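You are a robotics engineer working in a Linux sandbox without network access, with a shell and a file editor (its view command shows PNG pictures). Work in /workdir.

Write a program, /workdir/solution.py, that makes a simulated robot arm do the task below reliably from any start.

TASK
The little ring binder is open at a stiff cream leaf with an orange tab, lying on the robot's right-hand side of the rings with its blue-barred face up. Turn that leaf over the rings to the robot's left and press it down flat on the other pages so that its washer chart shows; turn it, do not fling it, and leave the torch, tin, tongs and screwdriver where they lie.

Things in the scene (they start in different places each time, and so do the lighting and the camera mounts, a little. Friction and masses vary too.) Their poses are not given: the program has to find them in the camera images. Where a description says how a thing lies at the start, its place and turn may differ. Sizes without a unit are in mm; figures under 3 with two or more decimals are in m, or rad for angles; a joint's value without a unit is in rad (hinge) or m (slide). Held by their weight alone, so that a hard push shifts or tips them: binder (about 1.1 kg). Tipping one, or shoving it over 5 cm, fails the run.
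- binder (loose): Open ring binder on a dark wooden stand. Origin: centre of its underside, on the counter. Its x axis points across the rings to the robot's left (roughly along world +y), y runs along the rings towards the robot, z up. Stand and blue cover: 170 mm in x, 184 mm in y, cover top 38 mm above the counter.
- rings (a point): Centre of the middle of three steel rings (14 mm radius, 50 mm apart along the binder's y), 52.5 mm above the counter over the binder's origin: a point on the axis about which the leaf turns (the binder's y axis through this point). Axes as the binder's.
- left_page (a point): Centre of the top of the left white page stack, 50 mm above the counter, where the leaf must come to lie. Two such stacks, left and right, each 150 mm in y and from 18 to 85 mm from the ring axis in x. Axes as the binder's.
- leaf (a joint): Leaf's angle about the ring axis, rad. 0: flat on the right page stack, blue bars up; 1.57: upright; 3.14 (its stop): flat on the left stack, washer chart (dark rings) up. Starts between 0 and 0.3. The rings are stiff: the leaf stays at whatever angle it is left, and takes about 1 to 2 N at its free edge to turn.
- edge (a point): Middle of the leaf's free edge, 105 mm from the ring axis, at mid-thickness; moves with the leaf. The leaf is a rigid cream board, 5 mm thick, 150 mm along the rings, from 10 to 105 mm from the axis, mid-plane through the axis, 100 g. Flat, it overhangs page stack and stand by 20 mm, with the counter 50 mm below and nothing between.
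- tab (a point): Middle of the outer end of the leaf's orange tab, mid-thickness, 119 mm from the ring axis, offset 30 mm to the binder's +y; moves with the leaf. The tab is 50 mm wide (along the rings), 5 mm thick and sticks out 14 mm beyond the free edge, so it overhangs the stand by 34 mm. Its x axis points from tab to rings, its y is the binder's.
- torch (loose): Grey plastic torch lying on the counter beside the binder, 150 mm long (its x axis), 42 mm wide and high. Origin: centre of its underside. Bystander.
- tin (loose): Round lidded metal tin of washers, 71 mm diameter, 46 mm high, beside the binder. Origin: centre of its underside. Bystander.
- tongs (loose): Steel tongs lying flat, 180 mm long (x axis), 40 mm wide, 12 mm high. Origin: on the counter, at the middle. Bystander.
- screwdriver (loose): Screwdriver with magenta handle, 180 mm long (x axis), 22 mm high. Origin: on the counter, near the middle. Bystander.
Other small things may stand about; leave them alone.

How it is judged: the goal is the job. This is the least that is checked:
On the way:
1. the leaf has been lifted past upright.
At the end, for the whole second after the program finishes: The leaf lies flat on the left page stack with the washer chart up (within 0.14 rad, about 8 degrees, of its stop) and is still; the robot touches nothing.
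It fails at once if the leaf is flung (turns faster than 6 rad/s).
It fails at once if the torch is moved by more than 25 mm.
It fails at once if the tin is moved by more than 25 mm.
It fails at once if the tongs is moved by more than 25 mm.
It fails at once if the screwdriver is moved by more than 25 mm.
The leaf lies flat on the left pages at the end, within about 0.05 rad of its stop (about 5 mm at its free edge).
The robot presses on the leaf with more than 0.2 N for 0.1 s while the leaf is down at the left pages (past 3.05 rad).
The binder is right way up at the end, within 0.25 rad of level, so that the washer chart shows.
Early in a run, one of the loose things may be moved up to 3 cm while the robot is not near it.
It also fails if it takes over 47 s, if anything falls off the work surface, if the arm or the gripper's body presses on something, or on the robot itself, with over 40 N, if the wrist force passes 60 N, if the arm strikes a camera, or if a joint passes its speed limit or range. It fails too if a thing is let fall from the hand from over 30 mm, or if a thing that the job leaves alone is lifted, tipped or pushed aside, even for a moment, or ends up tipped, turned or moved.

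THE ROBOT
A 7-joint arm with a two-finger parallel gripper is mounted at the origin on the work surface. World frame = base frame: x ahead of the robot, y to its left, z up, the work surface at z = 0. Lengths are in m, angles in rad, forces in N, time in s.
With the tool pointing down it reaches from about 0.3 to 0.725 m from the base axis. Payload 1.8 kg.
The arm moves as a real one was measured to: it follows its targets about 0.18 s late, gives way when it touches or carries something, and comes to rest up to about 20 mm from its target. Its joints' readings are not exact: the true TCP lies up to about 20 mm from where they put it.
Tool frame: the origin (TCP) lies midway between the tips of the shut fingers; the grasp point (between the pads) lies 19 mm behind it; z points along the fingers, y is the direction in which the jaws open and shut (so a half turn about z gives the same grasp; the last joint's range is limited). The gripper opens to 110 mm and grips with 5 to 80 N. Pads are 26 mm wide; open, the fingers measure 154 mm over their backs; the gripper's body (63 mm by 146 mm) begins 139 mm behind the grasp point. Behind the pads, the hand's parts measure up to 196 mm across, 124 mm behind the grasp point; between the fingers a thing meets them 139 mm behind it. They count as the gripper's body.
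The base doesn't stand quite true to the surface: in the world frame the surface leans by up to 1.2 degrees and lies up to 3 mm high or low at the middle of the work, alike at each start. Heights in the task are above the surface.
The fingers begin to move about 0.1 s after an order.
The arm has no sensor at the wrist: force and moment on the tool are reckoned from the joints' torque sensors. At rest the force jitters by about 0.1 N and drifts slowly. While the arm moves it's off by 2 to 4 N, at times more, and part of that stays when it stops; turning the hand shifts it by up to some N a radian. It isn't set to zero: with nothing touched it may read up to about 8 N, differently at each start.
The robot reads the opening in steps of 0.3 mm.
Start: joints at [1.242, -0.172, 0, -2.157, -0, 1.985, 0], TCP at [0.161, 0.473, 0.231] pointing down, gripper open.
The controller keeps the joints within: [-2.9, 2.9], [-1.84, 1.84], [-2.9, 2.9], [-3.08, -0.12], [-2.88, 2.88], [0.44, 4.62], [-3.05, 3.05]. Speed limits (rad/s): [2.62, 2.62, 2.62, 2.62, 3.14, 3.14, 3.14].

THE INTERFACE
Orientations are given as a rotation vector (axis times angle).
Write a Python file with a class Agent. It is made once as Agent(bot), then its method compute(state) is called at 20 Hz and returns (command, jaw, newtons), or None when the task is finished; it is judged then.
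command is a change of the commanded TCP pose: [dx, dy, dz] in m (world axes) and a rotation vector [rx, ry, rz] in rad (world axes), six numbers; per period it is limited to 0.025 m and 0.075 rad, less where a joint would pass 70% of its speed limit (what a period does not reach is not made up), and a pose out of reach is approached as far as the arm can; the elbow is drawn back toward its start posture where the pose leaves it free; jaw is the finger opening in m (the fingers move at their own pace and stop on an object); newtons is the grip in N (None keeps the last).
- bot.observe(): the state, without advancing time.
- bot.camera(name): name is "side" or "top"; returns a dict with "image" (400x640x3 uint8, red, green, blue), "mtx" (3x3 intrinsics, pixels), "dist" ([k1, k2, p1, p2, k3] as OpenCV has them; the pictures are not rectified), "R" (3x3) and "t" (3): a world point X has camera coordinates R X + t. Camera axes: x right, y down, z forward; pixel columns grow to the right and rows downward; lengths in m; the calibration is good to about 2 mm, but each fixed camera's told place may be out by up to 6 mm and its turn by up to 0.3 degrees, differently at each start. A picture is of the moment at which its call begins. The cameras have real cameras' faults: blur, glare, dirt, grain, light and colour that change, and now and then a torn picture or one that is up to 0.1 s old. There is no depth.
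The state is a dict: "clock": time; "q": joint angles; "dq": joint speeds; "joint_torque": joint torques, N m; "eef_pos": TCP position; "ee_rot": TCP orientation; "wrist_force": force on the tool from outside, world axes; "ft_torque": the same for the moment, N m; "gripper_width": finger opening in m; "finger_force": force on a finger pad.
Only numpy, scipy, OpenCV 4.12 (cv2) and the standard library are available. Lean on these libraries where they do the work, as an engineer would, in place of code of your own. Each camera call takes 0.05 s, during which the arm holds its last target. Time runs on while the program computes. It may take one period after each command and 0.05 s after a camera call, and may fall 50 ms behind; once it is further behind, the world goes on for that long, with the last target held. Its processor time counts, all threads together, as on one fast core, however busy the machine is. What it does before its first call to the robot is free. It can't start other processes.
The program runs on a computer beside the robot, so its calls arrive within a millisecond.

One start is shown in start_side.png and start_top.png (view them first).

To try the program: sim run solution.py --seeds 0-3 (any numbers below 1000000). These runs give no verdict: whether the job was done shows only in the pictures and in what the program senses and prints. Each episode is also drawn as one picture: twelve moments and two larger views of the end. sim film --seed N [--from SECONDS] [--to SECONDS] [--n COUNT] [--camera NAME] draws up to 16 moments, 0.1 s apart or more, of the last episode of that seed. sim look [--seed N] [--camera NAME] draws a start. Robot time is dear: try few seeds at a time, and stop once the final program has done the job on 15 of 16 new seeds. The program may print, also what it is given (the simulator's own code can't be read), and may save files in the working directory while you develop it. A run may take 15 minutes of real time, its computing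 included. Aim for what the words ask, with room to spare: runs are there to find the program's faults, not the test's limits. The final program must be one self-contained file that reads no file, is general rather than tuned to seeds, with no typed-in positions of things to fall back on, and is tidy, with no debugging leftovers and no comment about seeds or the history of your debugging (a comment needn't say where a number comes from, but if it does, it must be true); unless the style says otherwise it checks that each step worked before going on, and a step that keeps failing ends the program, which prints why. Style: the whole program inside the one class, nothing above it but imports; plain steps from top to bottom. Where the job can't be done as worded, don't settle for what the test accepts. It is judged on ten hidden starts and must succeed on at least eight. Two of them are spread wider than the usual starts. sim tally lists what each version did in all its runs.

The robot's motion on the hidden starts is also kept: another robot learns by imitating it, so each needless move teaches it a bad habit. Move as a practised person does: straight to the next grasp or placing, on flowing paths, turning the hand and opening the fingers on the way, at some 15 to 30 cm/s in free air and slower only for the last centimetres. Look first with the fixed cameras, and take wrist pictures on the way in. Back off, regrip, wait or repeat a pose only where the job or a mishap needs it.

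View /workdir/start_side.png

View /workdir/start_top.png

```bash
cd /workdir; ls -la; sim --help; sim run --help; sim look --help; sim film --help; nproc; python3 -c "import cv2,scipy;print(cv2.__version__)"; pip list 2>/dev/null
```

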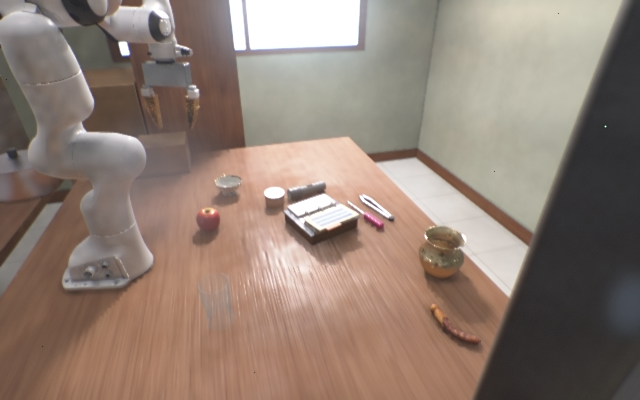

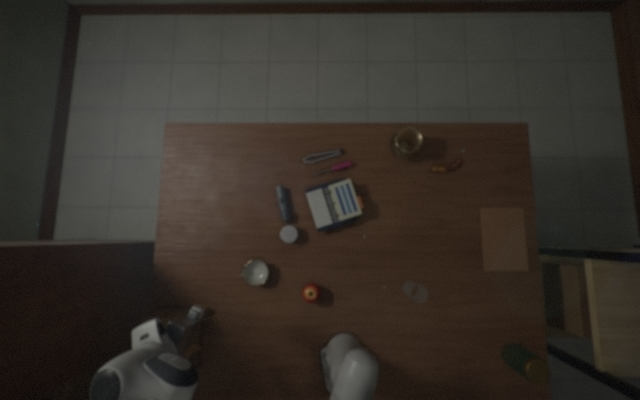

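```text
total 560
drwxr-xr-x  3 agent agent   4096 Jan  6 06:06 .
drwxr-xr-x 23 root  root    4096 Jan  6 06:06 ..
drwxr-xr-x  2 agent agent   4096 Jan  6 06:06 pics
-rw-r--r--  1 agent agent 280045 Jan  1  1970 start_side.png
-rw-r--r--  1 agent agent 275184 Jan  1  1970 start_top.png
usage: sim [-h] {run,look,film,tally} ...

positional arguments:
  {run,look,film,tally}

options:
  -h, --help            show this help message and exit
usage: sim run [-h] [--seeds SEEDS] [--film] program

positional arguments:
  program

options:
  -h, --help     show this help message and exit
  --seeds SEEDS
  --film
usage: sim look [-h] [--seed SEED] [--camera CAMERA]

options:
  -h, --help       show this help message and exit
  --seed SEED
  --camera CAMERA
usage: sim film [-h] [--seed SEED] [--from START] [--to STOP] [--n N]
                [--camera CAMERA]

options:
  -h, --help       show this help message and exit
  --seed SEED
  --from START
  --to STOP
  --n N
  --camera CAMERA
4
4.12.0
```

```bash
cd /workdir; ls pics; sim tally; sim look --seed 1; sim look --seed 2 --camera top; ls pics; python3 -c "
import cv2
a=cv2.imread('start_side.png')[160:270,250:410];b=cv2.imread('start_top.png')[140:250,250:410]
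b=cv2.convertScaleAbs(b,alpha=2)
import numpy as np
cv2.imwrite('z.png',cv2.resize(np.hstack([a,b]),None,fx=5,fy=5,interpolation=cv2.INTER_CUBIC))"
```

View /workdir/z.png

```text
no runs yet
picture: /workdir/pics/look_1.png
picture: /workdir/pics/look_2.png
look_1.png
look_2.png
```

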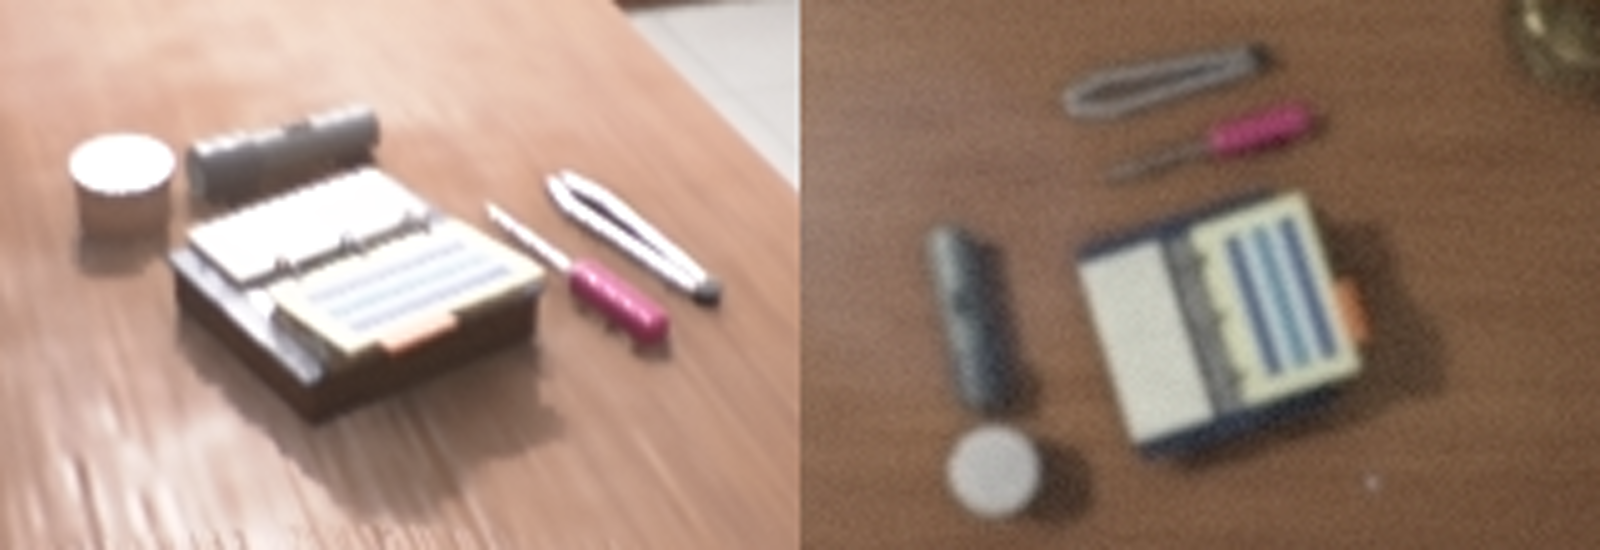

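View /workdir/pics/look_1.png

View /workdir/pics/look_2.png

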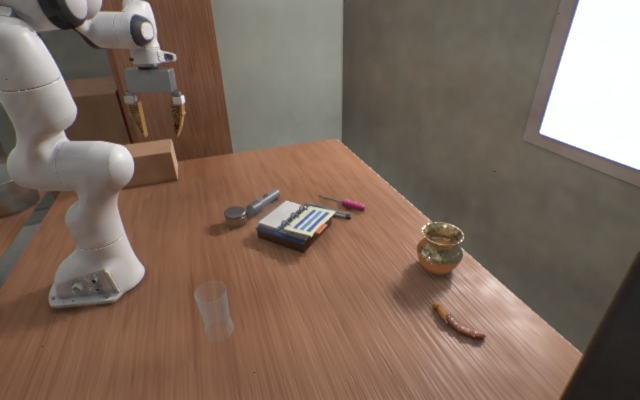

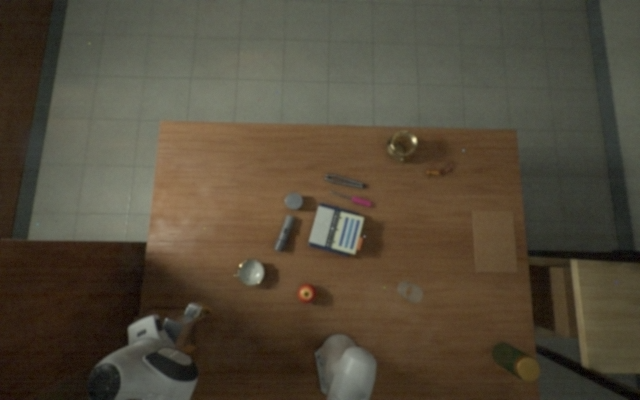

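```bash
cd /workdir; mkdir -p data; cat > probe.py <<'E'
import numpy as np, pickle, time
class Agent:
    def __init__(s,bot): s.bot=bot
    def compute(s,st):
        d={'st':st,'f':[(n,s.bot.camera(n)) for n in ('top','side','top','side')]}
        name='data/p_%06d.pkl'%(int(abs(d['f'][0][1]['t'][0])*1e9)%1000000)
        pickle.dump(d,open(name,'wb')); print(name)
        return None
E
time sim run probe.py --seeds 0-15; ls data; python3 -c "
import pickle,glob,numpy as np
np.set_printoptions(precision=4,suppress=True)
for f in glob.glob('data/*')[:2]:
    d=pickle.load(open(f,'rb'));print(d['st'])
    for n,c in d['f'][:2]: print(n,{k:v for k,v in c.items() if k!='image'},-np.array(c['R']).T@c['t'])
"
```

```text
seed 0: ran (1.5 s)
  peaks (forces smoothed over 0.04 s; joint_speed as a share of its limit): {'wrist_N': 0.06, 'joint_speed': 0.0}
  printed:
    data/p_988388.pkl
seed 1: ran (1.5 s)
  peaks (forces smoothed over 0.04 s; joint_speed as a share of its limit): {'wrist_N': 0.06, 'joint_speed': 0.0}
  printed:
    data/p_749162.pkl
seed 2: ran (1.5 s)
  peaks (forces smoothed over 0.04 s; joint_speed as a share of its limit): {'wrist_N': 0.06, 'joint_speed': 0.0}
  printed:
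    data/p_928724.pkl
seed 3: ran (1.5 s)
  peaks (forces smoothed over 0.04 s; joint_speed as a share of its limit): {'wrist_N': 0.06, 'joint_speed': 0.0}
  printed:
    data/p_380041.pkl
seed 4: ran (1.5 s)
  peaks (forces smoothed over 0.04 s; joint_speed as a share of its limit): {'wrist_N': 0.06, 'joint_speed': 0.0}
  printed:
    data/p_468011.pkl
seed 5: ran (1.5 s)
  peaks (forces smoothed over 0.04 s; joint_speed as a share of its limit): {'wrist_N': 0.06, 'joint_speed': 0.0}
  printed:
    data/p_913963.pkl
seed 6: ran (1.5 s)
  peaks (forces smoothed over 0.04 s; joint_speed as a share of its limit): {'wrist_N': 0.06, 'joint_speed': 0.0}
  printed:
    data/p_782429.pkl
seed 7: ran (1.5 s)
  peaks (forces smoothed over 0.04 s; joint_speed as a share of its limit): {'wrist_N': 0.06, 'joint_speed': 0.0}
  printed:
    data/p_607381.pkl
seed 8: ran (1.5 s)
  peaks (forces smoothed over 0.04 s; joint_speed as a share of its limit): {'wrist_N': 0.06, 'joint_speed': 0.0}
  printed:
    data/p_303911.pkl
seed 9: ran (1.5 s)
  peaks (forces smoothed over 0.04 s; joint_speed as a share of its limit): {'wrist_N': 0.06, 'joint_speed': 0.0}
  printed:
    data/p_564976.pkl
seed 10: ran (1.5 s)
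  peaks (forces smoothed over 0.04 s; joint_speed as a share of its limit): {'wrist_N': 0.06, 'joint_speed': 0.0}
  printed:
    data/p_561604.pkl
seed 11: ran (1.5 s)
  peaks (forces smoothed over 0.04 s; joint_speed as a share of its limit): {'wrist_N': 0.06, 'joint_speed': 0.0}
  printed:
    data/p_941718.pkl
seed 12: ran (1.5 s)
  peaks (forces smoothed over 0.04 s; joint_speed as a share of its limit): {'wrist_N': 0.06, 'joint_speed': 0.0}
  printed:
    data/p_053811.pkl
seed 13: ran (1.5 s)
  peaks (forces smoothed over 0.04 s; joint_speed as a share of its limit): {'wrist_N': 0.06, 'joint_speed': 0.0}
  printed:
    data/p_366983.pkl
seed 14: ran (1.5 s)
  peaks (forces smoothed over 0.04 s; joint_speed as a share of its limit): {'wrist_N': 0.06, 'joint_speed': 0.0}
  printed:
    data/p_302121.pkl
seed 15: ran (1.5 s)
  peaks (forces smoothed over 0.04 s; joint_speed as a share of its limit): {'wrist_N': 0.06, 'joint_speed': 0.0}
  printed:
    data/p_172779.pkl
16 run
p_053811.pkl
p_172779.pkl
p_302121.pkl
p_303911.pkl
p_366983.pkl
p_380041.pkl
p_468011.pkl
p_561604.pkl
p_564976.pkl
p_607381.pkl
p_749162.pkl
p_782429.pkl
p_913963.pkl
p_928724.pkl
p_941718.pkl
p_988388.pkl
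{'clock': 0.0, 'q': array([ 1.242 , -0.1646, -0.    , -2.1568,  0.    ,  1.9852, -0.    ]), 'dq': array([ 0.0001, -0.0002,  0.0015, -0.0018,  0.0004,  0.0011, -0.0011]), 'joint_torque': array([  1.1179, -28.1232,   0.9691,  26.2401,   1.0086,   3.0931,
         0.01  ]), 'eef_pos': array([0.1612, 0.4726, 0.2276]), 'ee_rot': array([ 2.5518,  1.8256, -0.0089]), 'wrist_force': array([ 0.7028, -1.8313, -0.0262]), 'ft_torque': array([-0.2175, -0.079 ,  0.0178]), 'finger_force': 0.0, 'gripper_width': 0.110544}
top {'mtx': array([[290.2444,   0.    , 327.5444],
       [  0.    , 290.2444, 199.1   ],
       [  0.    ,   0.    ,   1.    ]]), 'dist': array([0., 0., 0., 0., 0.]), 'R': array([[ 0.0297, -0.9996,  0.0026],
       [-0.9839, -0.0296, -0.176 ],
       [ 0.176 ,  0.0027, -0.9844]]), 't': array([0.0616, 0.6081, 1.1226])} [0.3989 0.0766 1.2119]
side {'mtx': array([[360.275 ,   0.    , 318.4167],
       [  0.    , 359.8333, 201.2833],
       [  0.    ,   0.    ,   1.    ]]), 'dist': array([-0.0535,  0.0622,  0.    ,  0.0009, -0.0204]), 'R': array([[ 0.9478, -0.3187, -0.0077],
       [-0.169 , -0.4819, -0.8597],
       [ 0.2703,  0.8162, -0.5107]]), 't': array([-0.5306,  0.1937,  0.9897])} [ 0.2682 -0.8836  0.6678]
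{'clock': 0.0, 'q': array([ 1.242 , -0.1646, -0.    , -2.1567, -0.    ,  1.9852,  0.    ]), 'dq': array([ 0.0015,  0.0005,  0.001 , -0.0022,  0.0007,  0.0008,  0.0001]), 'joint_torque': array([  0.3944, -29.404 ,   0.3199,  26.96  ,   0.613 ,   2.9815,
        -0.0187]), 'eef_pos': array([0.1612, 0.4726, 0.2276]), 'ee_rot': array([ 2.5518,  1.8256, -0.0088]), 'wrist_force': array([-0.1552,  0.0159, -2.5927]), 'ft_torque': array([ 0.0816,  0.1814, -0.006 ]), 'finger_force': 0.0, 'gripper_width': 0.110544}
top {'mtx': array([[290.2444,   0.    , 327.5444],
       [  0.    , 290.2444, 199.1   ],
       [  0.    ,   0.    ,   1.    ]]), 'dist': array([0., 0., 0., 0., 0.]), 'R': array([[ 0.014 , -0.999 ,  0.0417],
       [-0.9857, -0.0208, -0.1671],
       [ 0.1678, -0.0388, -0.9851]]), 't': array([0.0459, 0.6155, 1.1492])} [0.4133 0.1033 1.233 ]
side {'mtx': array([[360.275 ,   0.    , 318.4167],
       [  0.    , 359.8333, 201.2833],
       [  0.    ,   0.    ,   1.    ]]), 'dist': array([-0.0535,  0.0622,  0.    ,  0.0009, -0.0204]), 'R': array([[ 0.9444, -0.3275,  0.0296],
       [-0.1487, -0.5055, -0.8499],
       [ 0.2933,  0.7983, -0.5261]]), 't': array([-0.5687,  0.1877,  0.9639])} [ 0.2823 -0.8608  0.6834]

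real	1m7.204s
user	0m0.056s
sys	0m0.036s
```

```bash
cd /workdir; i=0; for n in 988388 749162 928724 380041 468011 913963 782429 607381 303911 564976 561604 941718 053811 366983 302121 172779; do mv data/p_$n.pkl data/s$i.pkl; i=$((i+1)); done; python3 -c "
import pickle,cv2,numpy as np
T=[];S=[]
for i in range(16):
    d=pickle.load(open(f'data/s{i}.pkl','rb'))
    T.append(d['f'][0][1]['image'][140:280,250:430,::-1]);S.append(d['f'][1][1]['image'][150:290,220:400,::-1])
for n,L in (('t',T),('s',S)):
    cv2.imwrite(n+'.png',cv2.resize(np.vstack([np.hstack(L[k:k+4]) for k in range(0,16,4)]),None,fx=2.4,fy=2.4,interpolation=cv2.INTER_CUBIC))
"; ls pics
```

View /workdir/t.png

View /workdir/s.png

```text
look_1.png
look_2.png
```

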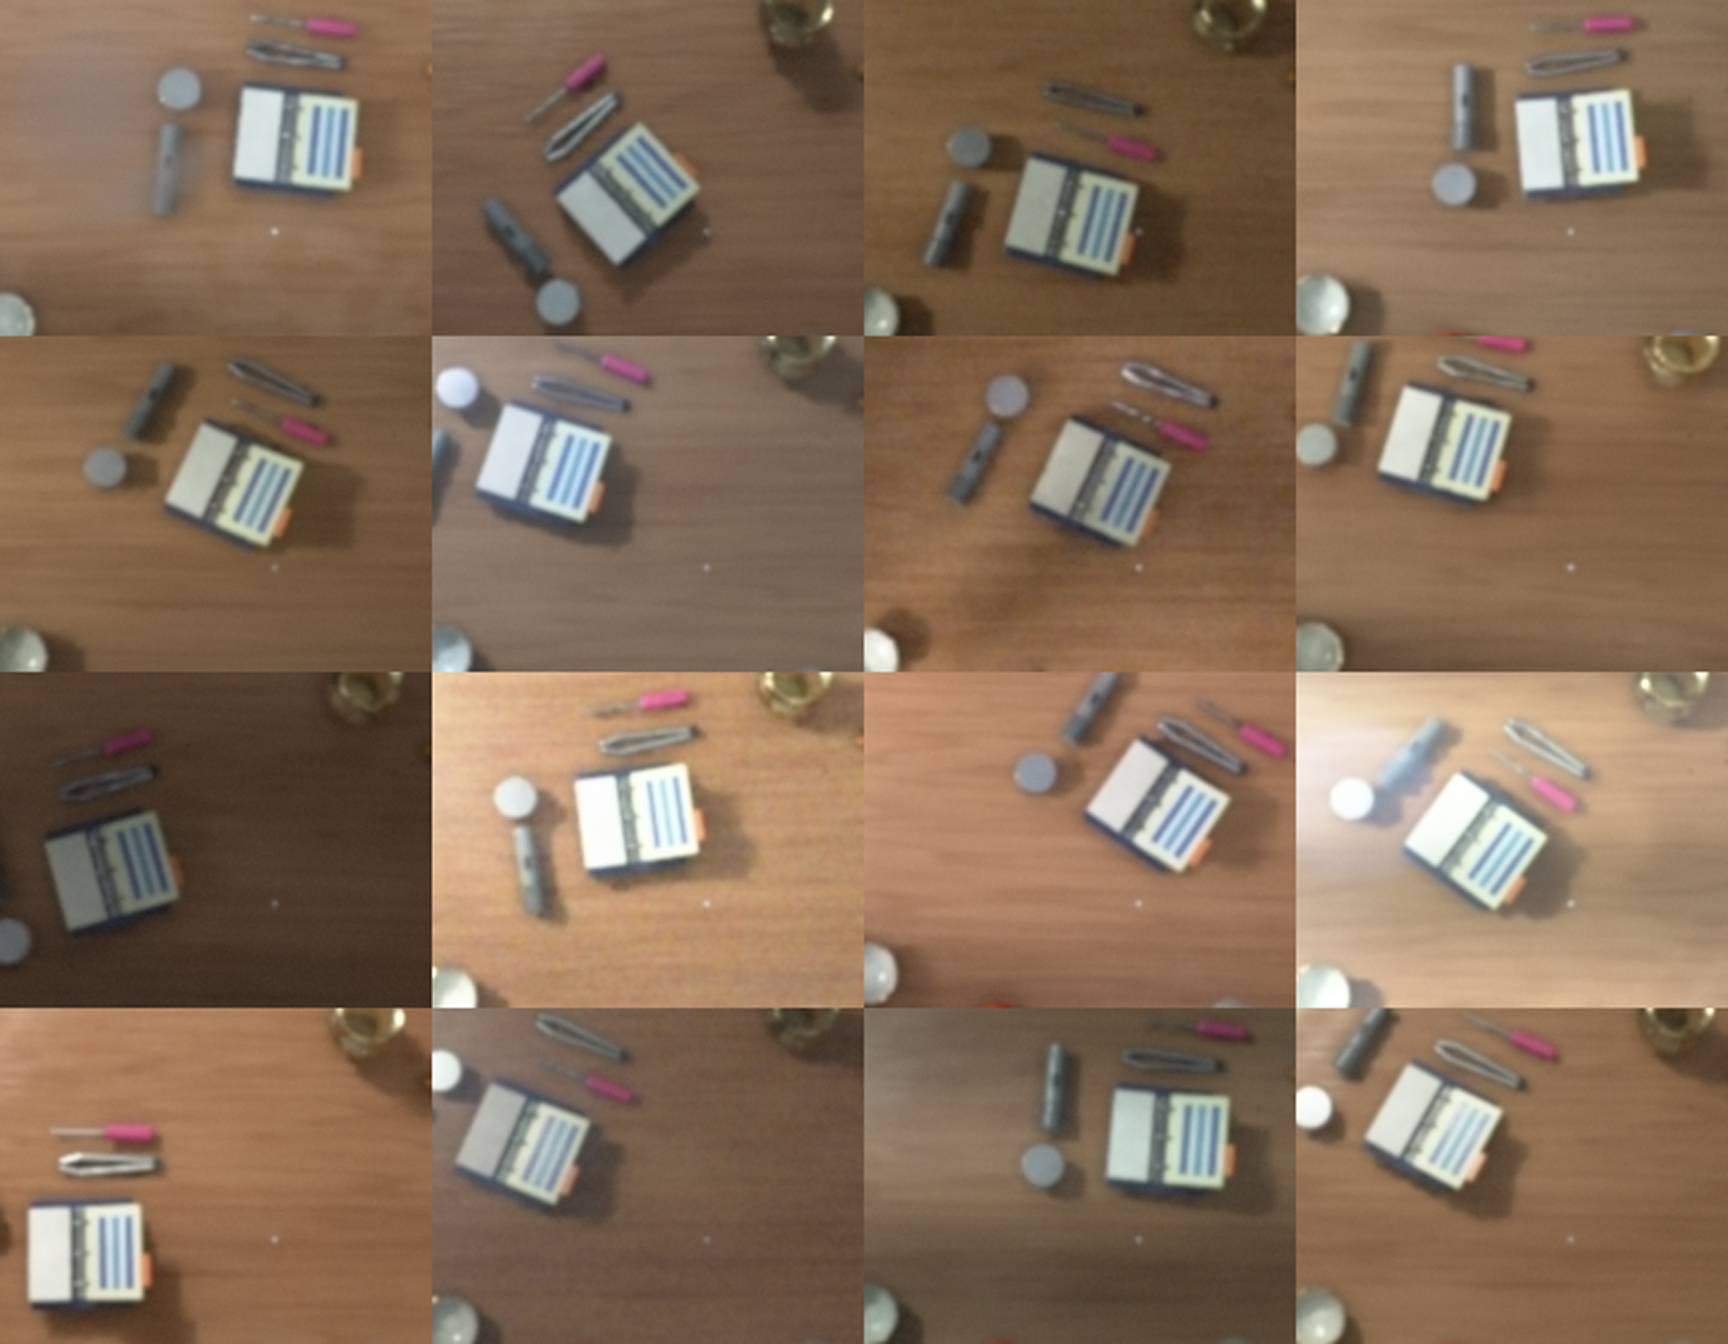

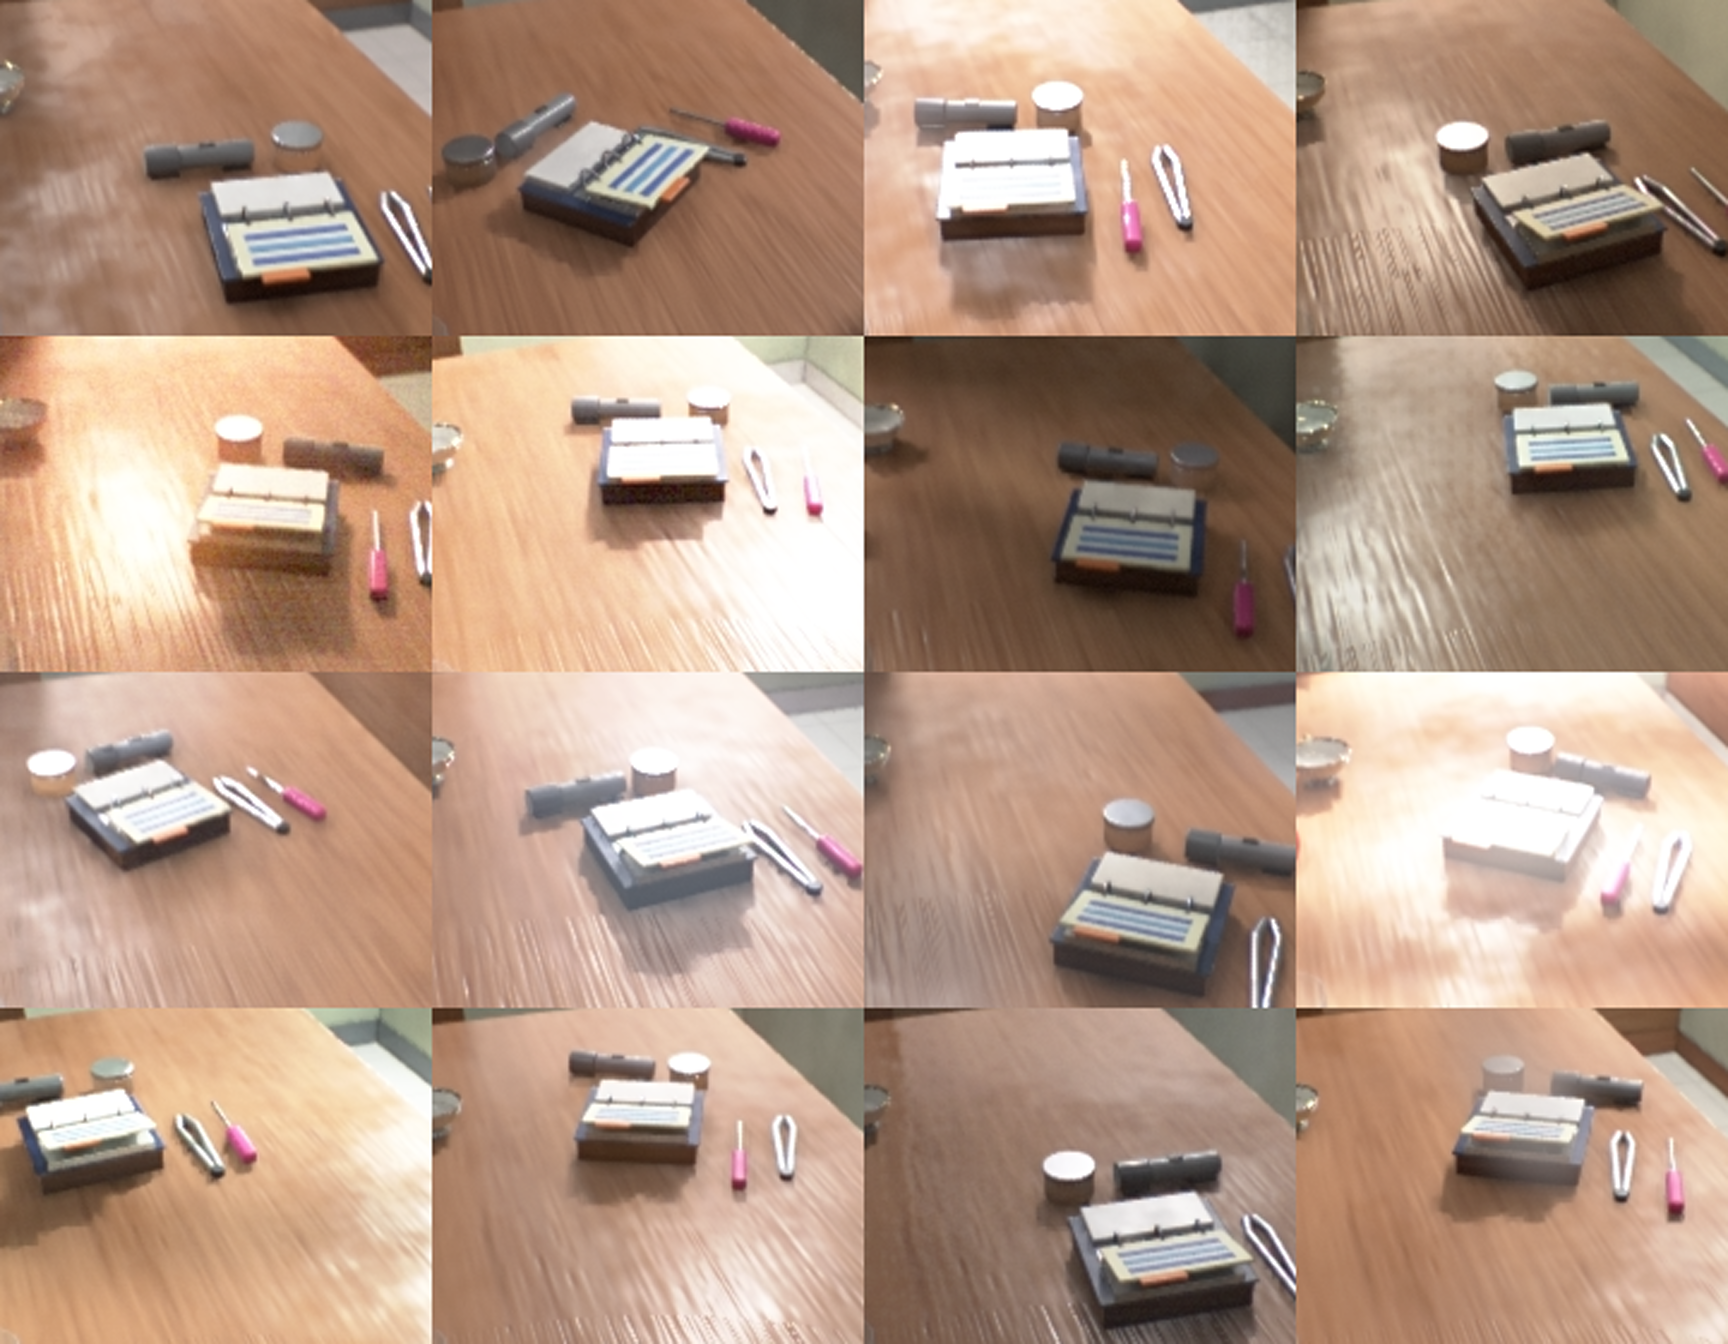

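```bash
cd /workdir; cat > v0.py <<'E'
import pickle,cv2,numpy as np,time
cv2.setNumThreads(1)
np.set_printoptions(precision=4,suppress=True,linewidth=160)
def proj(c,P):
    return cv2.projectPoints(np.asarray(P,float).reshape(-1,3),cv2.Rodrigues(c['R'])[0],c['t'],c['mtx'],c['dist'])[0].reshape(-1,2)
def rect(c,o,ex,ey,size):
    H=c['mtx']@np.column_stack([c['R']@ex,c['R']@ey,c['R']@o+c['t']])
    return cv2.warpPerspective(c['image'].astype(np.float32),H,size,flags=cv2.INTER_CUBIC|cv2.WARP_INVERSE_MAP)
def templ(yaw,res=4,n=56):
    im=np.full((n*4,n*4),.4,np.float32)
    R=np.array([[np.cos(yaw),-np.sin(yaw)],[np.sin(yaw),np.cos(yaw)]])
    for x0,x1,y,v in [(-85,85,92,.2),(18,85,75,.9),(-105,-10,75,1),(-48,-36,60,.4),(-69,-57,60,.5),(-90,-78,60,.4)]:
        p=np.array([[x0,-y],[x1,-y],[x1,y],[x0,y]])@R.T/res*4+n*2-.5
        cv2.fillConvexPoly(im,np.round(p).astype(np.int32),v)
    return cv2.GaussianBlur(cv2.resize(im,(n,n),interpolation=cv2.INTER_AREA),(0,0),.8)
Y=np.radians(np.arange(10,171,5));T=[templ(y) for y in Y]
def coarse(c):
    g=rect(c,np.array([.2,-.45,.053]),np.array([.004,0,0]),np.array([0,.004,0]),(190,225)).mean(2)
    best=max((cv2.minMaxLoc(cv2.matchTemplate(g,t,cv2.TM_CCOEFF_NORMED))[1::2],y) for t,y in zip(T,Y))
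    (s,(i,j)),y=best
    return s,.2+(i+27.5)*.004,-.45+(j+27.5)*.004,y
if __name__=='__main__':
  A=[]
  for k in range(16):
    c=pickle.load(open(f'data/s{k}.pkl','rb'))['f'][0][1]
    t=time.time();s,x,y,yaw=coarse(c);print(k,np.array([s,x,y,np.degrees(yaw)-90,time.time()-t]))
    ex=np.array([np.cos(yaw),np.sin(yaw),0])*.001;ey=np.array([-np.sin(yaw),np.cos(yaw),0])*.001
    im=rect(c,np.array([x,y,.054])-150*ex-150*ey,ex,ey,(301,301))
    if A:
        w=np.eye(2,3,dtype=np.float32);m=np.zeros((301,301),np.uint8);m[55:245,30:245]=1
        _,w=cv2.findTransformECC(A[0].mean(2),im.mean(2),w,cv2.MOTION_EUCLIDEAN,(3,50,1e-5),m)
        im=cv2.warpAffine(im,w,(301,301),flags=cv2.WARP_INVERSE_MAP|1)
    A.append(im)
  M=np.mean([A[i] for i in (0,2,5,6,7)],0)
  cv2.imwrite('z.png',cv2.resize(M[...,::-1],None,fx=3,fy=3))
  for x in range(20,250,3):print(x-150,M[120:140,x].mean(0).round(),M[170:190,x].mean(0).round(),'|',M[x,63:68].mean(0).round(),M[x,190:210].mean(0).round())
E
python3 v0.py
```

View /workdir/z.png

```text
0 [ 0.905   0.618  -0.12   -5.      0.0593]
1 [ 0.9012  0.514   0.064  40.      0.0497]
2 [  0.9223   0.494    0.028  -15.       0.0543]
3 [ 0.9068  0.598  -0.068   5.      0.0524]
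4 [  0.9258   0.61     0.004  -25.       0.0523]
5 [  0.9029   0.634    0.196  -20.       0.0525]
6 [  0.9013   0.614   -0.02   -25.       0.0511]
7 [  0.933    0.67     0.156  -15.       0.0504]
8 [ 0.8912  0.506   0.18   20.      0.0511]
9 [0.8714 0.614  0.044  5.     0.0492]
10 [  0.9139   0.614   -0.124  -35.       0.0535]
11 [  0.8518   0.57     0.1    -35.       0.0534]
12 [0.8584 0.438  0.236  0.     0.0529]
13 [  0.8527   0.626    0.244  -25.       0.0537]
14 [ 0.8912  0.614  -0.128  -5.      0.0507]
15 [  0.8361   0.646    0.176  -25.       0.0528]
-130 [92. 72. 54.] [92. 69. 51.] | [117.  86.  93.] [130. 108.  90.]
-127 [91. 71. 54.] [94. 67. 48.] | [118.  88.  92.] [130. 107.  89.]
-124 [90. 71. 53.] [98. 68. 47.] | [116.  87.  86.] [131. 107.  88.]
-121 [88. 70. 52.] [111.  75.  52.] | [113.  85.  80.] [131. 106.  86.]
-118 [85. 69. 52.] [130.  89.  63.] | [112.  85.  75.] [130. 105.  84.]
-115 [84. 70. 53.] [149. 104.  76.] | [115.  88.  74.] [129. 103.  82.]
-112 [90. 79. 61.] [163. 117.  86.] | [117.  90.  73.] [128. 102.  80.]
-109 [108. 102.  83.] [171. 127.  96.] | [119.  92.  73.] [127. 101.  80.]
-106 [137. 135. 117.] [178. 140. 110.] | [119.  93.  73.] [125. 100.  80.]
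-103 [165. 168. 152.] [187. 158. 131.] | [119.  92.  72.] [122.  99.  81.]
-100 [180. 187. 176.] [195. 177. 154.] | [117.  91.  71.] [118.  97.  83.]
-97 [178. 188. 183.] [195. 187. 172.] | [115.  90.  72.] [110.  93.  83.]
-94 [159. 172. 176.] [181. 183. 177.] | [112.  89.  72.] [100.  87.  82.]
-91 [131. 147. 160.] [157. 166. 170.] | [105.  85.  70.] [87. 79. 79.]
-88 [108. 126. 145.] [128. 141. 155.] | [97. 80. 67.] [79. 76. 79.]
-85 [103. 122. 144.] [106. 123. 143.] | [89. 76. 64.] [82. 83. 87.]
-82 [119. 138. 159.] [106. 124. 146.] | [89. 81. 68.] [103. 106. 110.]
-79 [144. 163. 181.] [125. 144. 163.] | [104.  99.  86.] [135. 140. 143.]
-76 [163. 183. 197.] [149. 169. 185.] | [132. 131. 116.] [166. 172. 173.]
-73 [166. 188. 200.] [165. 185. 198.] | [163. 166. 149.] [186. 193. 191.]
-70 [153. 178. 191.] [163. 186. 197.] | [182. 188. 171.] [194. 201. 198.]
-67 [134. 162. 177.] [148. 174. 186.] | [189. 197. 181.] [197. 204. 199.]
-64 [122. 152. 168.] [129. 158. 172.] | [185. 195. 182.] [198. 204. 199.]
-61 [124. 154. 171.] [120. 150. 166.] | [171. 183. 175.] [198. 204. 199.]
-58 [139. 167. 182.] [126. 156. 172.] | [150. 163. 162.] [197. 204. 199.]
-55 [157. 183. 196.] [143. 170. 184.] | [129. 144. 149.] [197. 204. 198.]
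-52 [168. 191. 203.] [160. 185. 197.] | [117. 132. 143.] [197. 204. 198.]
-49 [164. 185. 198.] [168. 190. 202.] | [113. 130. 145.] [197. 204. 198.]
-46 [144. 164. 180.] [159. 179. 193.] | [111. 128. 146.] [197. 204. 198.]
-43 [118. 138. 157.] [136. 155. 173.] | [110. 127. 147.] [197. 203. 198.]
-40 [105. 124. 145.] [112. 131. 153.] | [109. 127. 148.] [197. 203. 197.]
-37 [113. 131. 150.] [104. 122. 144.] | [108. 126. 147.] [197. 203. 197.]
-34 [138. 154. 167.] [117. 134. 153.] | [108. 126. 148.] [197. 203. 197.]
-31 [165. 180. 185.] [143. 158. 171.] | [108. 126. 148.] [197. 203. 197.]
-28 [183. 196. 192.] [168. 182. 185.] | [107. 126. 148.] [197. 203. 197.]
-25 [191. 202. 191.] [184. 196. 190.] | [106. 124. 146.] [197. 203. 197.]
-22 [194. 204. 187.] [190. 201. 188.] | [105. 124. 146.] [196. 203. 196.]
-19 [194. 203. 184.] [192. 201. 184.] | [105. 124. 145.] [196. 202. 196.]
-16 [191. 199. 180.] [192. 200. 181.] | [105. 124. 145.] [196. 202. 196.]
-13 [181. 189. 172.] [187. 195. 176.] | [105. 124. 145.] [195. 201. 195.]
-10 [160. 168. 153.] [174. 182. 165.] | [106. 124. 145.] [195. 201. 195.]
-7 [134. 141. 131.] [152. 159. 146.] | [106. 124. 145.] [195. 201. 195.]
-4 [113. 120. 114.] [126. 133. 123.] | [105. 124. 144.] [195. 201. 195.]
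-1 [104. 111. 108.] [108. 115. 109.] | [105. 124. 144.] [195. 201. 195.]
2 [104. 110. 110.] [102. 108. 106.] | [105. 124. 144.] [195. 201. 195.]
5 [105. 111. 112.] [101. 107. 107.] | [106. 124. 143.] [195. 201. 195.]
8 [102. 108. 110.] [101. 107. 108.] | [106. 123. 143.] [195. 201. 195.]
11 [ 97. 103. 105.] [ 97. 102. 104.] | [105. 123. 143.] [195. 201. 195.]
14 [103. 109. 110.] [ 95. 100. 101.] | [106. 123. 143.] [195. 201. 195.]
17 [124. 131. 130.] [105. 111. 111.] | [107. 124. 144.] [195. 201. 195.]
20 [154. 161. 159.] [131. 138. 136.] | [107. 124. 144.] [195. 201. 195.]
23 [179. 186. 181.] [161. 167. 164.] | [108. 125. 144.] [195. 201. 195.]
26 [190. 197. 192.] [180. 187. 183.] | [108. 124. 144.] [194. 201. 194.]
29 [194. 201. 195.] [189. 196. 191.] | [108. 124. 143.] [194. 200. 194.]
32 [195. 201. 195.] [192. 199. 193.] | [109. 126. 144.] [194. 200. 194.]
35 [195. 201. 195.] [192. 199. 193.] | [110. 127. 145.] [194. 200. 194.]
38 [195. 202. 195.] [193. 199. 193.] | [111. 127. 145.] [194. 200. 194.]
41 [196. 202. 195.] [193. 199. 193.] | [112. 128. 146.] [193. 200. 194.]
44 [196. 202. 196.] [193. 200. 193.] | [112. 128. 145.] [193. 200. 194.]
47 [196. 202. 196.] [194. 200. 194.] | [113. 129. 144.] [194. 200. 194.]
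50 [196. 202. 196.] [195. 201. 195.] | [115. 130. 143.] [193. 200. 194.]
53 [196. 202. 196.] [195. 201. 195.] | [117. 132. 142.] [193. 200. 194.]
56 [197. 203. 197.] [195. 201. 195.] | [126. 140. 145.] [193. 199. 194.]
59 [198. 204. 198.] [195. 201. 196.] | [142. 154. 154.] [193. 199. 194.]
62 [198. 204. 198.] [196. 202. 196.] | [162. 173. 167.] [192. 199. 194.]
65 [198. 205. 198.] [196. 202. 196.] | [179. 189. 178.] [189. 197. 193.]
68 [199. 205. 199.] [197. 202. 197.] | [189. 198. 182.] [181. 189. 186.]
71 [200. 206. 199.] [197. 203. 197.] | [190. 197. 178.] [160. 168. 168.]
74 [201. 206. 199.] [198. 203. 197.] | [182. 186. 166.] [127. 134. 137.]
77 [203. 206. 199.] [199. 203. 196.] | [158. 160. 141.] [ 93.  99. 106.]
80 [202. 203. 195.] [199. 202. 195.] | [126. 124. 106.] [71. 76. 84.]
83 [192. 190. 181.] [196. 197. 188.] | [97. 91. 76.] [66. 68. 76.]
86 [172. 166. 155.] [183. 181. 170.] | [82. 73. 59.] [71. 69. 76.]
89 [148. 137. 124.] [160. 153. 141.] | [80. 68. 55.] [79. 73. 76.]
92 [130. 115.  99.] [136. 124. 110.] | [85. 70. 56.] [89. 78. 76.]
95 [123. 104.  86.] [122. 105.  89.] | [91. 73. 58.] [97. 81. 74.]
98 [124. 102.  82.] [119.  99.  80.] | [96. 76. 59.] [103.  84.  72.]
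[ WARN:0@2.098] global loadsave.cpp:1063 imwrite_ Unsupported depth image for selected encoder is fallbacked to CV_8U.
```

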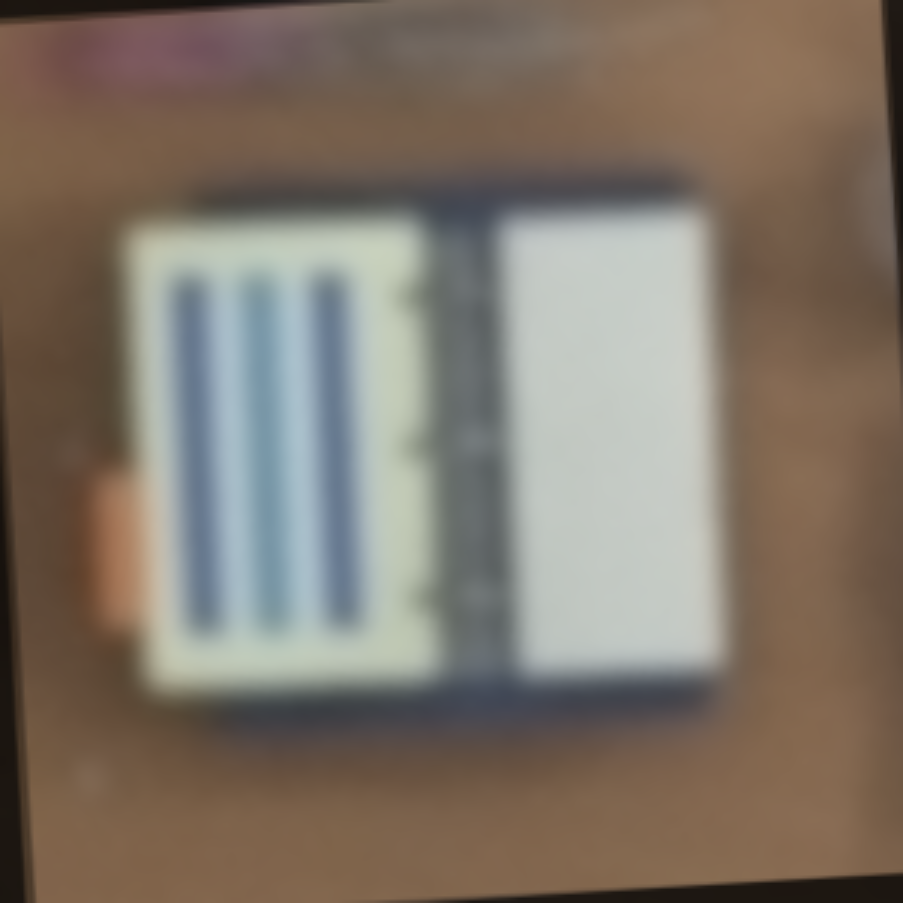

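```bash
cd /workdir; cat > kin.py <<'E'
import numpy as np
from scipy.spatial.transform import Rotation as Ro
np.set_printoptions(precision=3,suppress=True,linewidth=160)
DH=[(0,.333,0),(0,0,-1),(0,.316,1),(.0825,0,1),(-.0825,.384,-1),(0,0,1),(.088,0,1)]
def frames(q):
    T=np.eye(4);F=[]
    for (a,d,al),t in zip(DH,q):
        ca,sa=np.cos(al*np.pi/2),np.sin(al*np.pi/2);c,s=np.cos(t),np.sin(t)
        T=T@np.array([[c,-s,0,a],[s*ca,c*ca,-sa,-d*sa],[s*sa,c*sa,ca,d*ca],[0,0,0,1]]);F.append(T)
    return F
q0=np.array([1.242,-.1646,0,-2.1568,0,1.9852,0])
E=np.eye(4);E[:3,:3]=Ro.from_rotvec([2.5518,1.8256,-.0089]).as_matrix();E[:3,3]=[.1612,.4726,.2276]
TOOL=np.linalg.inv(frames(q0)[-1])@E
def ik(q,p,R):
    for _ in range(3):
        F=frames(q);T=F[-1]@TOOL
        J=np.array([np.r_[np.cross(f[:3,2],T[:3,3]-f[:3,3]),f[:3,2]] for f in F]).T
        e=np.r_[p-T[:3,3],Ro.from_matrix(R@T[:3,:3].T).as_rotvec()]
        Ji=J.T@np.linalg.inv(J@J.T+1e-3*np.eye(6))
        q=q+Ji@e+.03*(np.eye(7)-np.linalg.pinv(J)@J)@(q0-q)
    return q,np.linalg.norm(e)
if __name__=='__main__':
  print(TOOL)
  for x,y in [(.42,-.15),(.42,.25),(.56,0.05),(.69,-.15),(.69,.25)]:
    for yaw in (-50,-25,0,25,50):
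      for az in {yaw,min(yaw,0)}:
        a=np.radians(yaw);u=np.array([np.sin(a),-np.cos(a),0]);v=np.array([-np.cos(a),-np.sin(a),0])
        p=np.array([x,y,.025])+.14*u+.03*v
        a=np.radians(az);u=np.array([np.sin(a),-np.cos(a),0]);v=np.array([-np.cos(a),-np.sin(a),0])
        ph=np.radians(48);z=-(u*np.cos(ph)+[0,0,np.sin(ph)]);R=np.column_stack([np.cross(-v,z),-v,z])
        w=Ro.from_matrix(R@E[:3,:3].T).as_rotvec();q=q0.copy()
        for s in np.linspace(0,1,60): q,e=ik(q,E[:3,3]+(p-E[:3,3])*s,Ro.from_rotvec(w*s).as_matrix()@E[:3,:3])
        print(x,y,yaw,az,q,round(e,4))
E
python3 kin.py
cat > probe2.py <<'E'
import pickle,cv2,numpy as np
from scipy.spatial.transform import Rotation as Ro
E
sed -n '/^def rect/,/^if __name/p' v0.py | head -n -1 >> probe2.py
cat >> probe2.py <<'E'
class Agent:
    def __init__(s,bot): s.bot=bot; s.g=s.run(); s.log=[];s.pics=[]
    def compute(s,st):
        s.st=st; return next(s.g,None)
    def snap(s): s.pics.append((s.bot.observe(),s.bot.camera('top'),s.bot.camera('side')))
    def go(s,p,R,n,hold=12):
        p0=s.p.copy();w=(R*s.R.inv()).as_rotvec();f0=0;R0=s.R
        for k in range(1,n+1+hold):
            f=.5-.5*np.cos(np.pi*min(k/n,1))
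            s.log.append((s.st,p0+(p-p0)*f0,(Ro.from_rotvec(w*f0)*R0).as_rotvec()))
            yield np.r_[(p-p0)*(f-f0),w*(f-f0)],0.,20.
            f0=f
        s.p,s.R=p,R
        print(p.round(3),(s.st['eef_pos']-p).round(4),(Ro.from_rotvec(s.st['ee_rot'])*R.inv()).as_rotvec().round(3),s.st['q'].round(2),s.st['wrist_force'].round(1))
    def run(s):
        s.p=s.st['eef_pos'].copy();s.R=Ro.from_rotvec(s.st['ee_rot']);s.snap()
        _,x,y,yaw=coarse(s.pics[0][1]);a=yaw-np.pi/2
        u=np.array([np.sin(a),-np.cos(a),0]);v=np.array([-np.cos(a),-np.sin(a),0])
        def ori(ph):
            z=-(u*np.cos(ph)+[0,0,np.sin(ph)]);return Ro.from_matrix(np.column_stack([np.cross(-v,z),-v,z]))
        o=np.array([x,y,0])+.03*v;Z=np.array([0,0,1.])
        yield from s.go(o+.16*Z,ori(1.5),40);s.snap()
        yield from s.go(o+.16*u+.11*Z,ori(1.1),24);s.snap()
        yield from s.go(o+.16*u+.05*Z,ori(.8),20);s.snap()
        f=s.st['wrist_force'][2]
        for k in range(90):
            if s.st['wrist_force'][2]-f>7:break
            s.log.append((s.st,s.p.copy(),s.R.as_rotvec()));s.p=s.p-.001*Z
            yield [0,0,-.001,0,0,0],0.,20.
        print('touch',s.st['eef_pos'],s.p);s.snap()
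        pickle.dump((s.pics,s.log),open('data/h_%d_%d.pkl'%(x*1000,y*1000),'wb'))
E
sim run probe2.py --seeds 0-3; ls data pics
```

```text
[[ 1.    -0.     0.     0.   ]
 [ 0.     1.    -0.    -0.   ]
 [-0.     0.     1.     0.348]
 [ 0.     0.     0.     1.   ]]
0.42 -0.15 -50 -50 [ 0.303 -0.853 -1.724 -2.754 -0.322  2.491 -1.721] 0.0
0.42 -0.15 -25 -25 [ 0.771 -1.093 -1.837 -2.24  -0.493  2.041 -1.794] 0.0
0.42 -0.15 0 0 [ 1.233 -1.286 -1.844 -1.71  -0.614  1.615 -1.974] 0.0001
0.42 -0.15 25 0 [ 1.408 -1.35  -1.839 -1.525 -0.629  1.583 -1.936] 0.0001
0.42 -0.15 25 25 [ 1.74  -1.423 -1.813 -1.125 -0.783  1.226 -2.264] 0.0003
0.42 -0.15 50 0 [ 1.546 -1.384 -1.833 -1.43  -0.631  1.599 -1.883] 0.0001
0.42 -0.15 50 50 [ 2.363 -1.491 -1.894 -0.398 -0.996  0.93  -2.768] 0.0166
0.42 0.25 -50 -50 [ 0.644  0.453 -0.396 -3.318 -0.412  4.488 -0.101] 0.0004
0.42 0.25 -25 -25 [ 1.01  -0.739 -1.609 -3.171 -0.246  3.087 -1.456] 0.0001
0.42 0.25 0 0 [ 1.349 -0.879 -1.773 -2.68  -0.328  2.539 -1.644] 0.0
0.42 0.25 25 0 [ 1.537 -0.96  -1.846 -2.485 -0.377  2.491 -1.567] 0.0
0.42 0.25 25 25 [ 1.77  -1.132 -1.856 -2.136 -0.496  2.04  -1.751] 0.0001
0.42 0.25 50 0 [ 1.732 -1.026 -1.894 -2.318 -0.409  2.48  -1.485] 0.0
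0.42 0.25 50 50 [ 0.085  0.714 -0.124 -1.556  0.506  1.626 -2.676] 0.0
0.56 0.05 -50 -50 [ 1.009 -0.735 -1.775 -2.986 -0.294  3.196 -1.248] 0.0
0.56 0.05 -25 -25 [ 1.17  -0.969 -1.852 -2.494 -0.401  2.547 -1.501] 0.0
0.56 0.05 0 0 [ 1.538 -1.245 -1.864 -1.896 -0.544  1.974 -1.684] 0.0
0.56 0.05 25 0 [ 1.716 -1.337 -1.856 -1.655 -0.581  1.897 -1.655] 0.0001
0.56 0.05 25 25 [ 2.072 -1.464 -1.791 -1.118 -0.708  1.414 -1.983] 0.0003
0.56 0.05 50 0 [ 1.894 -1.402 -1.843 -1.458 -0.607  1.861 -1.62 ] 0.0001
0.56 0.05 50 50 [-0.337  1.08   0.144 -0.896  0.17   1.317 -2.671] 0.0812
0.69 -0.15 -50 -50 [ 1.244 -1.032 -1.954 -2.259 -0.456  2.696 -1.229] 0.0
0.69 -0.15 -25 -25 [ 1.523 -1.356 -1.874 -1.57  -0.572  2.003 -1.538] 0.0001
0.69 -0.15 0 0 [ 2.354 -1.558 -1.909 -0.177 -0.613  1.217 -2.09 ] 0.0517
0.69 -0.15 25 0 [ 2.686 -1.623 -1.99   0.343 -0.566  1.073 -2.183] 0.0958
0.69 -0.15 25 25 [ 1.553 -0.977 -2.049 -2.122 -0.392  1.861 -2.02 ] 0.3268
0.69 -0.15 50 0 [ 2.98  -1.753 -2.11   0.797 -0.477  0.911 -2.196] 0.1287
0.69 -0.15 50 50 [-0.483  0.97   0.621 -0.884 -0.239  0.744 -2.786] 1.3693
0.69 0.25 -50 -50 [ 2.195 -0.628 -2.077 -2.683  0.056  3.572 -0.887] 0.0
0.69 0.25 -25 -25 [ 1.887 -0.931 -2.    -2.331 -0.358  2.891 -1.155] 0.0
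0.69 0.25 0 0 [ 0.048  0.695 -0.233 -1.648  0.972  1.955 -2.277] 0.0
0.69 0.25 25 0 [-0.065  0.871 -0.103 -1.331  0.869  1.911 -2.137] 0.0001
0.69 0.25 25 25 [-0.177  1.302  0.151 -0.538  0.469  1.443 -2.147] 0.0248
0.69 0.25 50 0 [-0.112  1.102  0.019 -0.928  0.746  1.847 -1.954] 0.0005
0.69 0.25 50 50 [-0.095  1.3    0.365 -0.417  0.051  1.17  -2.323] 0.4052
seed 0: ran (8.7 s)
  peaks (forces smoothed over 0.04 s; joint_speed as a share of its limit): {'wrist_N': 7.7, 'joint_speed': 0.46}
  printed:
    [ 0.588 -0.117  0.16 ] [-0.0193  0.0278 -0.0036] [ 0.    -0.002 -0.011] [ 0.42  0.15 -0.64 -2.    0.18  2.11 -1.78] [-1.2  2.1 -3.9]
    [ 0.574 -0.277  0.11 ] [-0.0184  0.0322 -0.002 ] [ 0.012 -0.003 -0.003] [-0.4   0.51 -0.28 -1.62  0.55  1.79 -2.36] [-0.9  1.1 -1.2]
    [ 0.574 -0.277  0.05 ] [-0.0269  0.0293  0.0019] [ 0.009  0.013 -0.003] [-0.76  0.8   0.02 -1.37  0.57  1.62 -2.41] [-1.6 -1.1 -0.6]
    touch [ 0.54721028 -0.24632502  0.05008519] [ 0.57416924 -0.27677648  0.032     ]
seed 1: ran (10.4 s)
  peaks (forces smoothed over 0.04 s; joint_speed as a share of its limit): {'wrist_N': 20.07, 'joint_speed': 0.54}
  printed:
    [0.491 0.045 0.16 ] [-0.0073  0.0002 -0.0019] [-0.005  0.012 -0.012] [ 0.69 -0.12 -0.62 -2.26 -0.02  2.11 -2.17] [ 0.5  1.4 -2.4]
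    [ 0.594 -0.078  0.11 ] [-0.0002  0.0048 -0.0066] [ 0.011 -0.001  0.005] [-0.07  0.68 -0.28 -1.33  0.42  1.56 -2.7 ] [ 0.2  0.1 -4.1]
    [ 0.594 -0.078  0.05 ] [-0.0043  0.0081 -0.0008] [-0.002 -0.009  0.025] [-0.39  1.25  0.16 -0.54  0.25  1.14 -2.56] [-0.5  0.9 -3.4]
    touch [ 0.58376456 -0.0686865   0.00835581] [ 0.59386468 -0.07785074 -0.002     ]
seed 2: ran (10.95 s)
  peaks (forces smoothed over 0.04 s; joint_speed as a share of its limit): {'wrist_N': 8.62, 'joint_speed': 0.39}
  printed:
    [0.465 0.036 0.16 ] [-0.0084  0.0012 -0.0014] [ 0.001  0.01  -0.011] [ 0.59 -0.28 -0.53 -2.43 -0.09  2.2  -1.17] [-1.1 -1.1 -2.6]
    [ 0.424 -0.119  0.11 ] [-0.0045  0.0033 -0.0022] [-0.004  0.007 -0.013] [ 0.16 -0.13 -0.72 -2.46  0.44  2.18 -2.13] [ 1.4 -1.1 -0.5]
    [ 0.424 -0.119  0.05 ] [-0.0045  0.0043 -0.0048] [ 0.005  0.016 -0.006] [-0.32  0.26 -0.41 -2.31  0.84  1.94 -2.6 ] [-0.5 -1.7 -2.2]
    touch [ 0.42169809 -0.11051157  0.00596389] [ 0.42361118 -0.11878356 -0.013     ]
seed 3: ran (10.7 s)
  peaks (forces smoothed over 0.04 s; joint_speed as a share of its limit): {'wrist_N': 7.68, 'joint_speed': 0.47}
  printed:
    [ 0.568 -0.071  0.16 ] [-0.0078  0.0103 -0.0049] [-0.002 -0.    -0.012] [ 0.47  0.12 -0.63 -2.04  0.16  2.11 -1.89] [-1.3 -0.7 -0.7]
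    [ 0.582 -0.23   0.11 ] [-0.0063  0.0148 -0.0042] [ 0.012 -0.004 -0.001] [-0.36  0.58 -0.26 -1.5   0.52  1.71 -2.43] [-1.7 -0.9  1.7]
    [ 0.582 -0.23   0.05 ] [-0.0059  0.0143 -0.0021] [ 0.006 -0.003 -0.004] [-0.69  0.92  0.04 -1.16  0.52  1.51 -2.43] [1.5 0.6 0.8]
    touch [ 0.56914853 -0.21291258  0.00938445] [ 0.58205908 -0.23000582 -0.008     ]
seed 0 drawn, picture: /workdir/pics/film_20_0.png
seed 1 drawn, picture: /workdir/pics/film_20_1.png
seed 2 drawn, picture: /workdir/pics/film_20_2.png
seed 3 drawn, picture: /workdir/pics/film_20_3.png
4 run
data:
h_494_28.pkl
h_514_64.pkl
h_598_-68.pkl
h_618_-120.pkl
s0.pkl
s1.pkl
s10.pkl
s11.pkl
s12.pkl
s13.pkl
s14.pkl
s15.pkl
s2.pkl
s3.pkl
s4.pkl
s5.pkl
s6.pkl
s7.pkl
s8.pkl
s9.pkl

pics:
film_20_0.png
film_20_1.png
film_20_2.png
film_20_3.png
look_1.png
look_2.png
```

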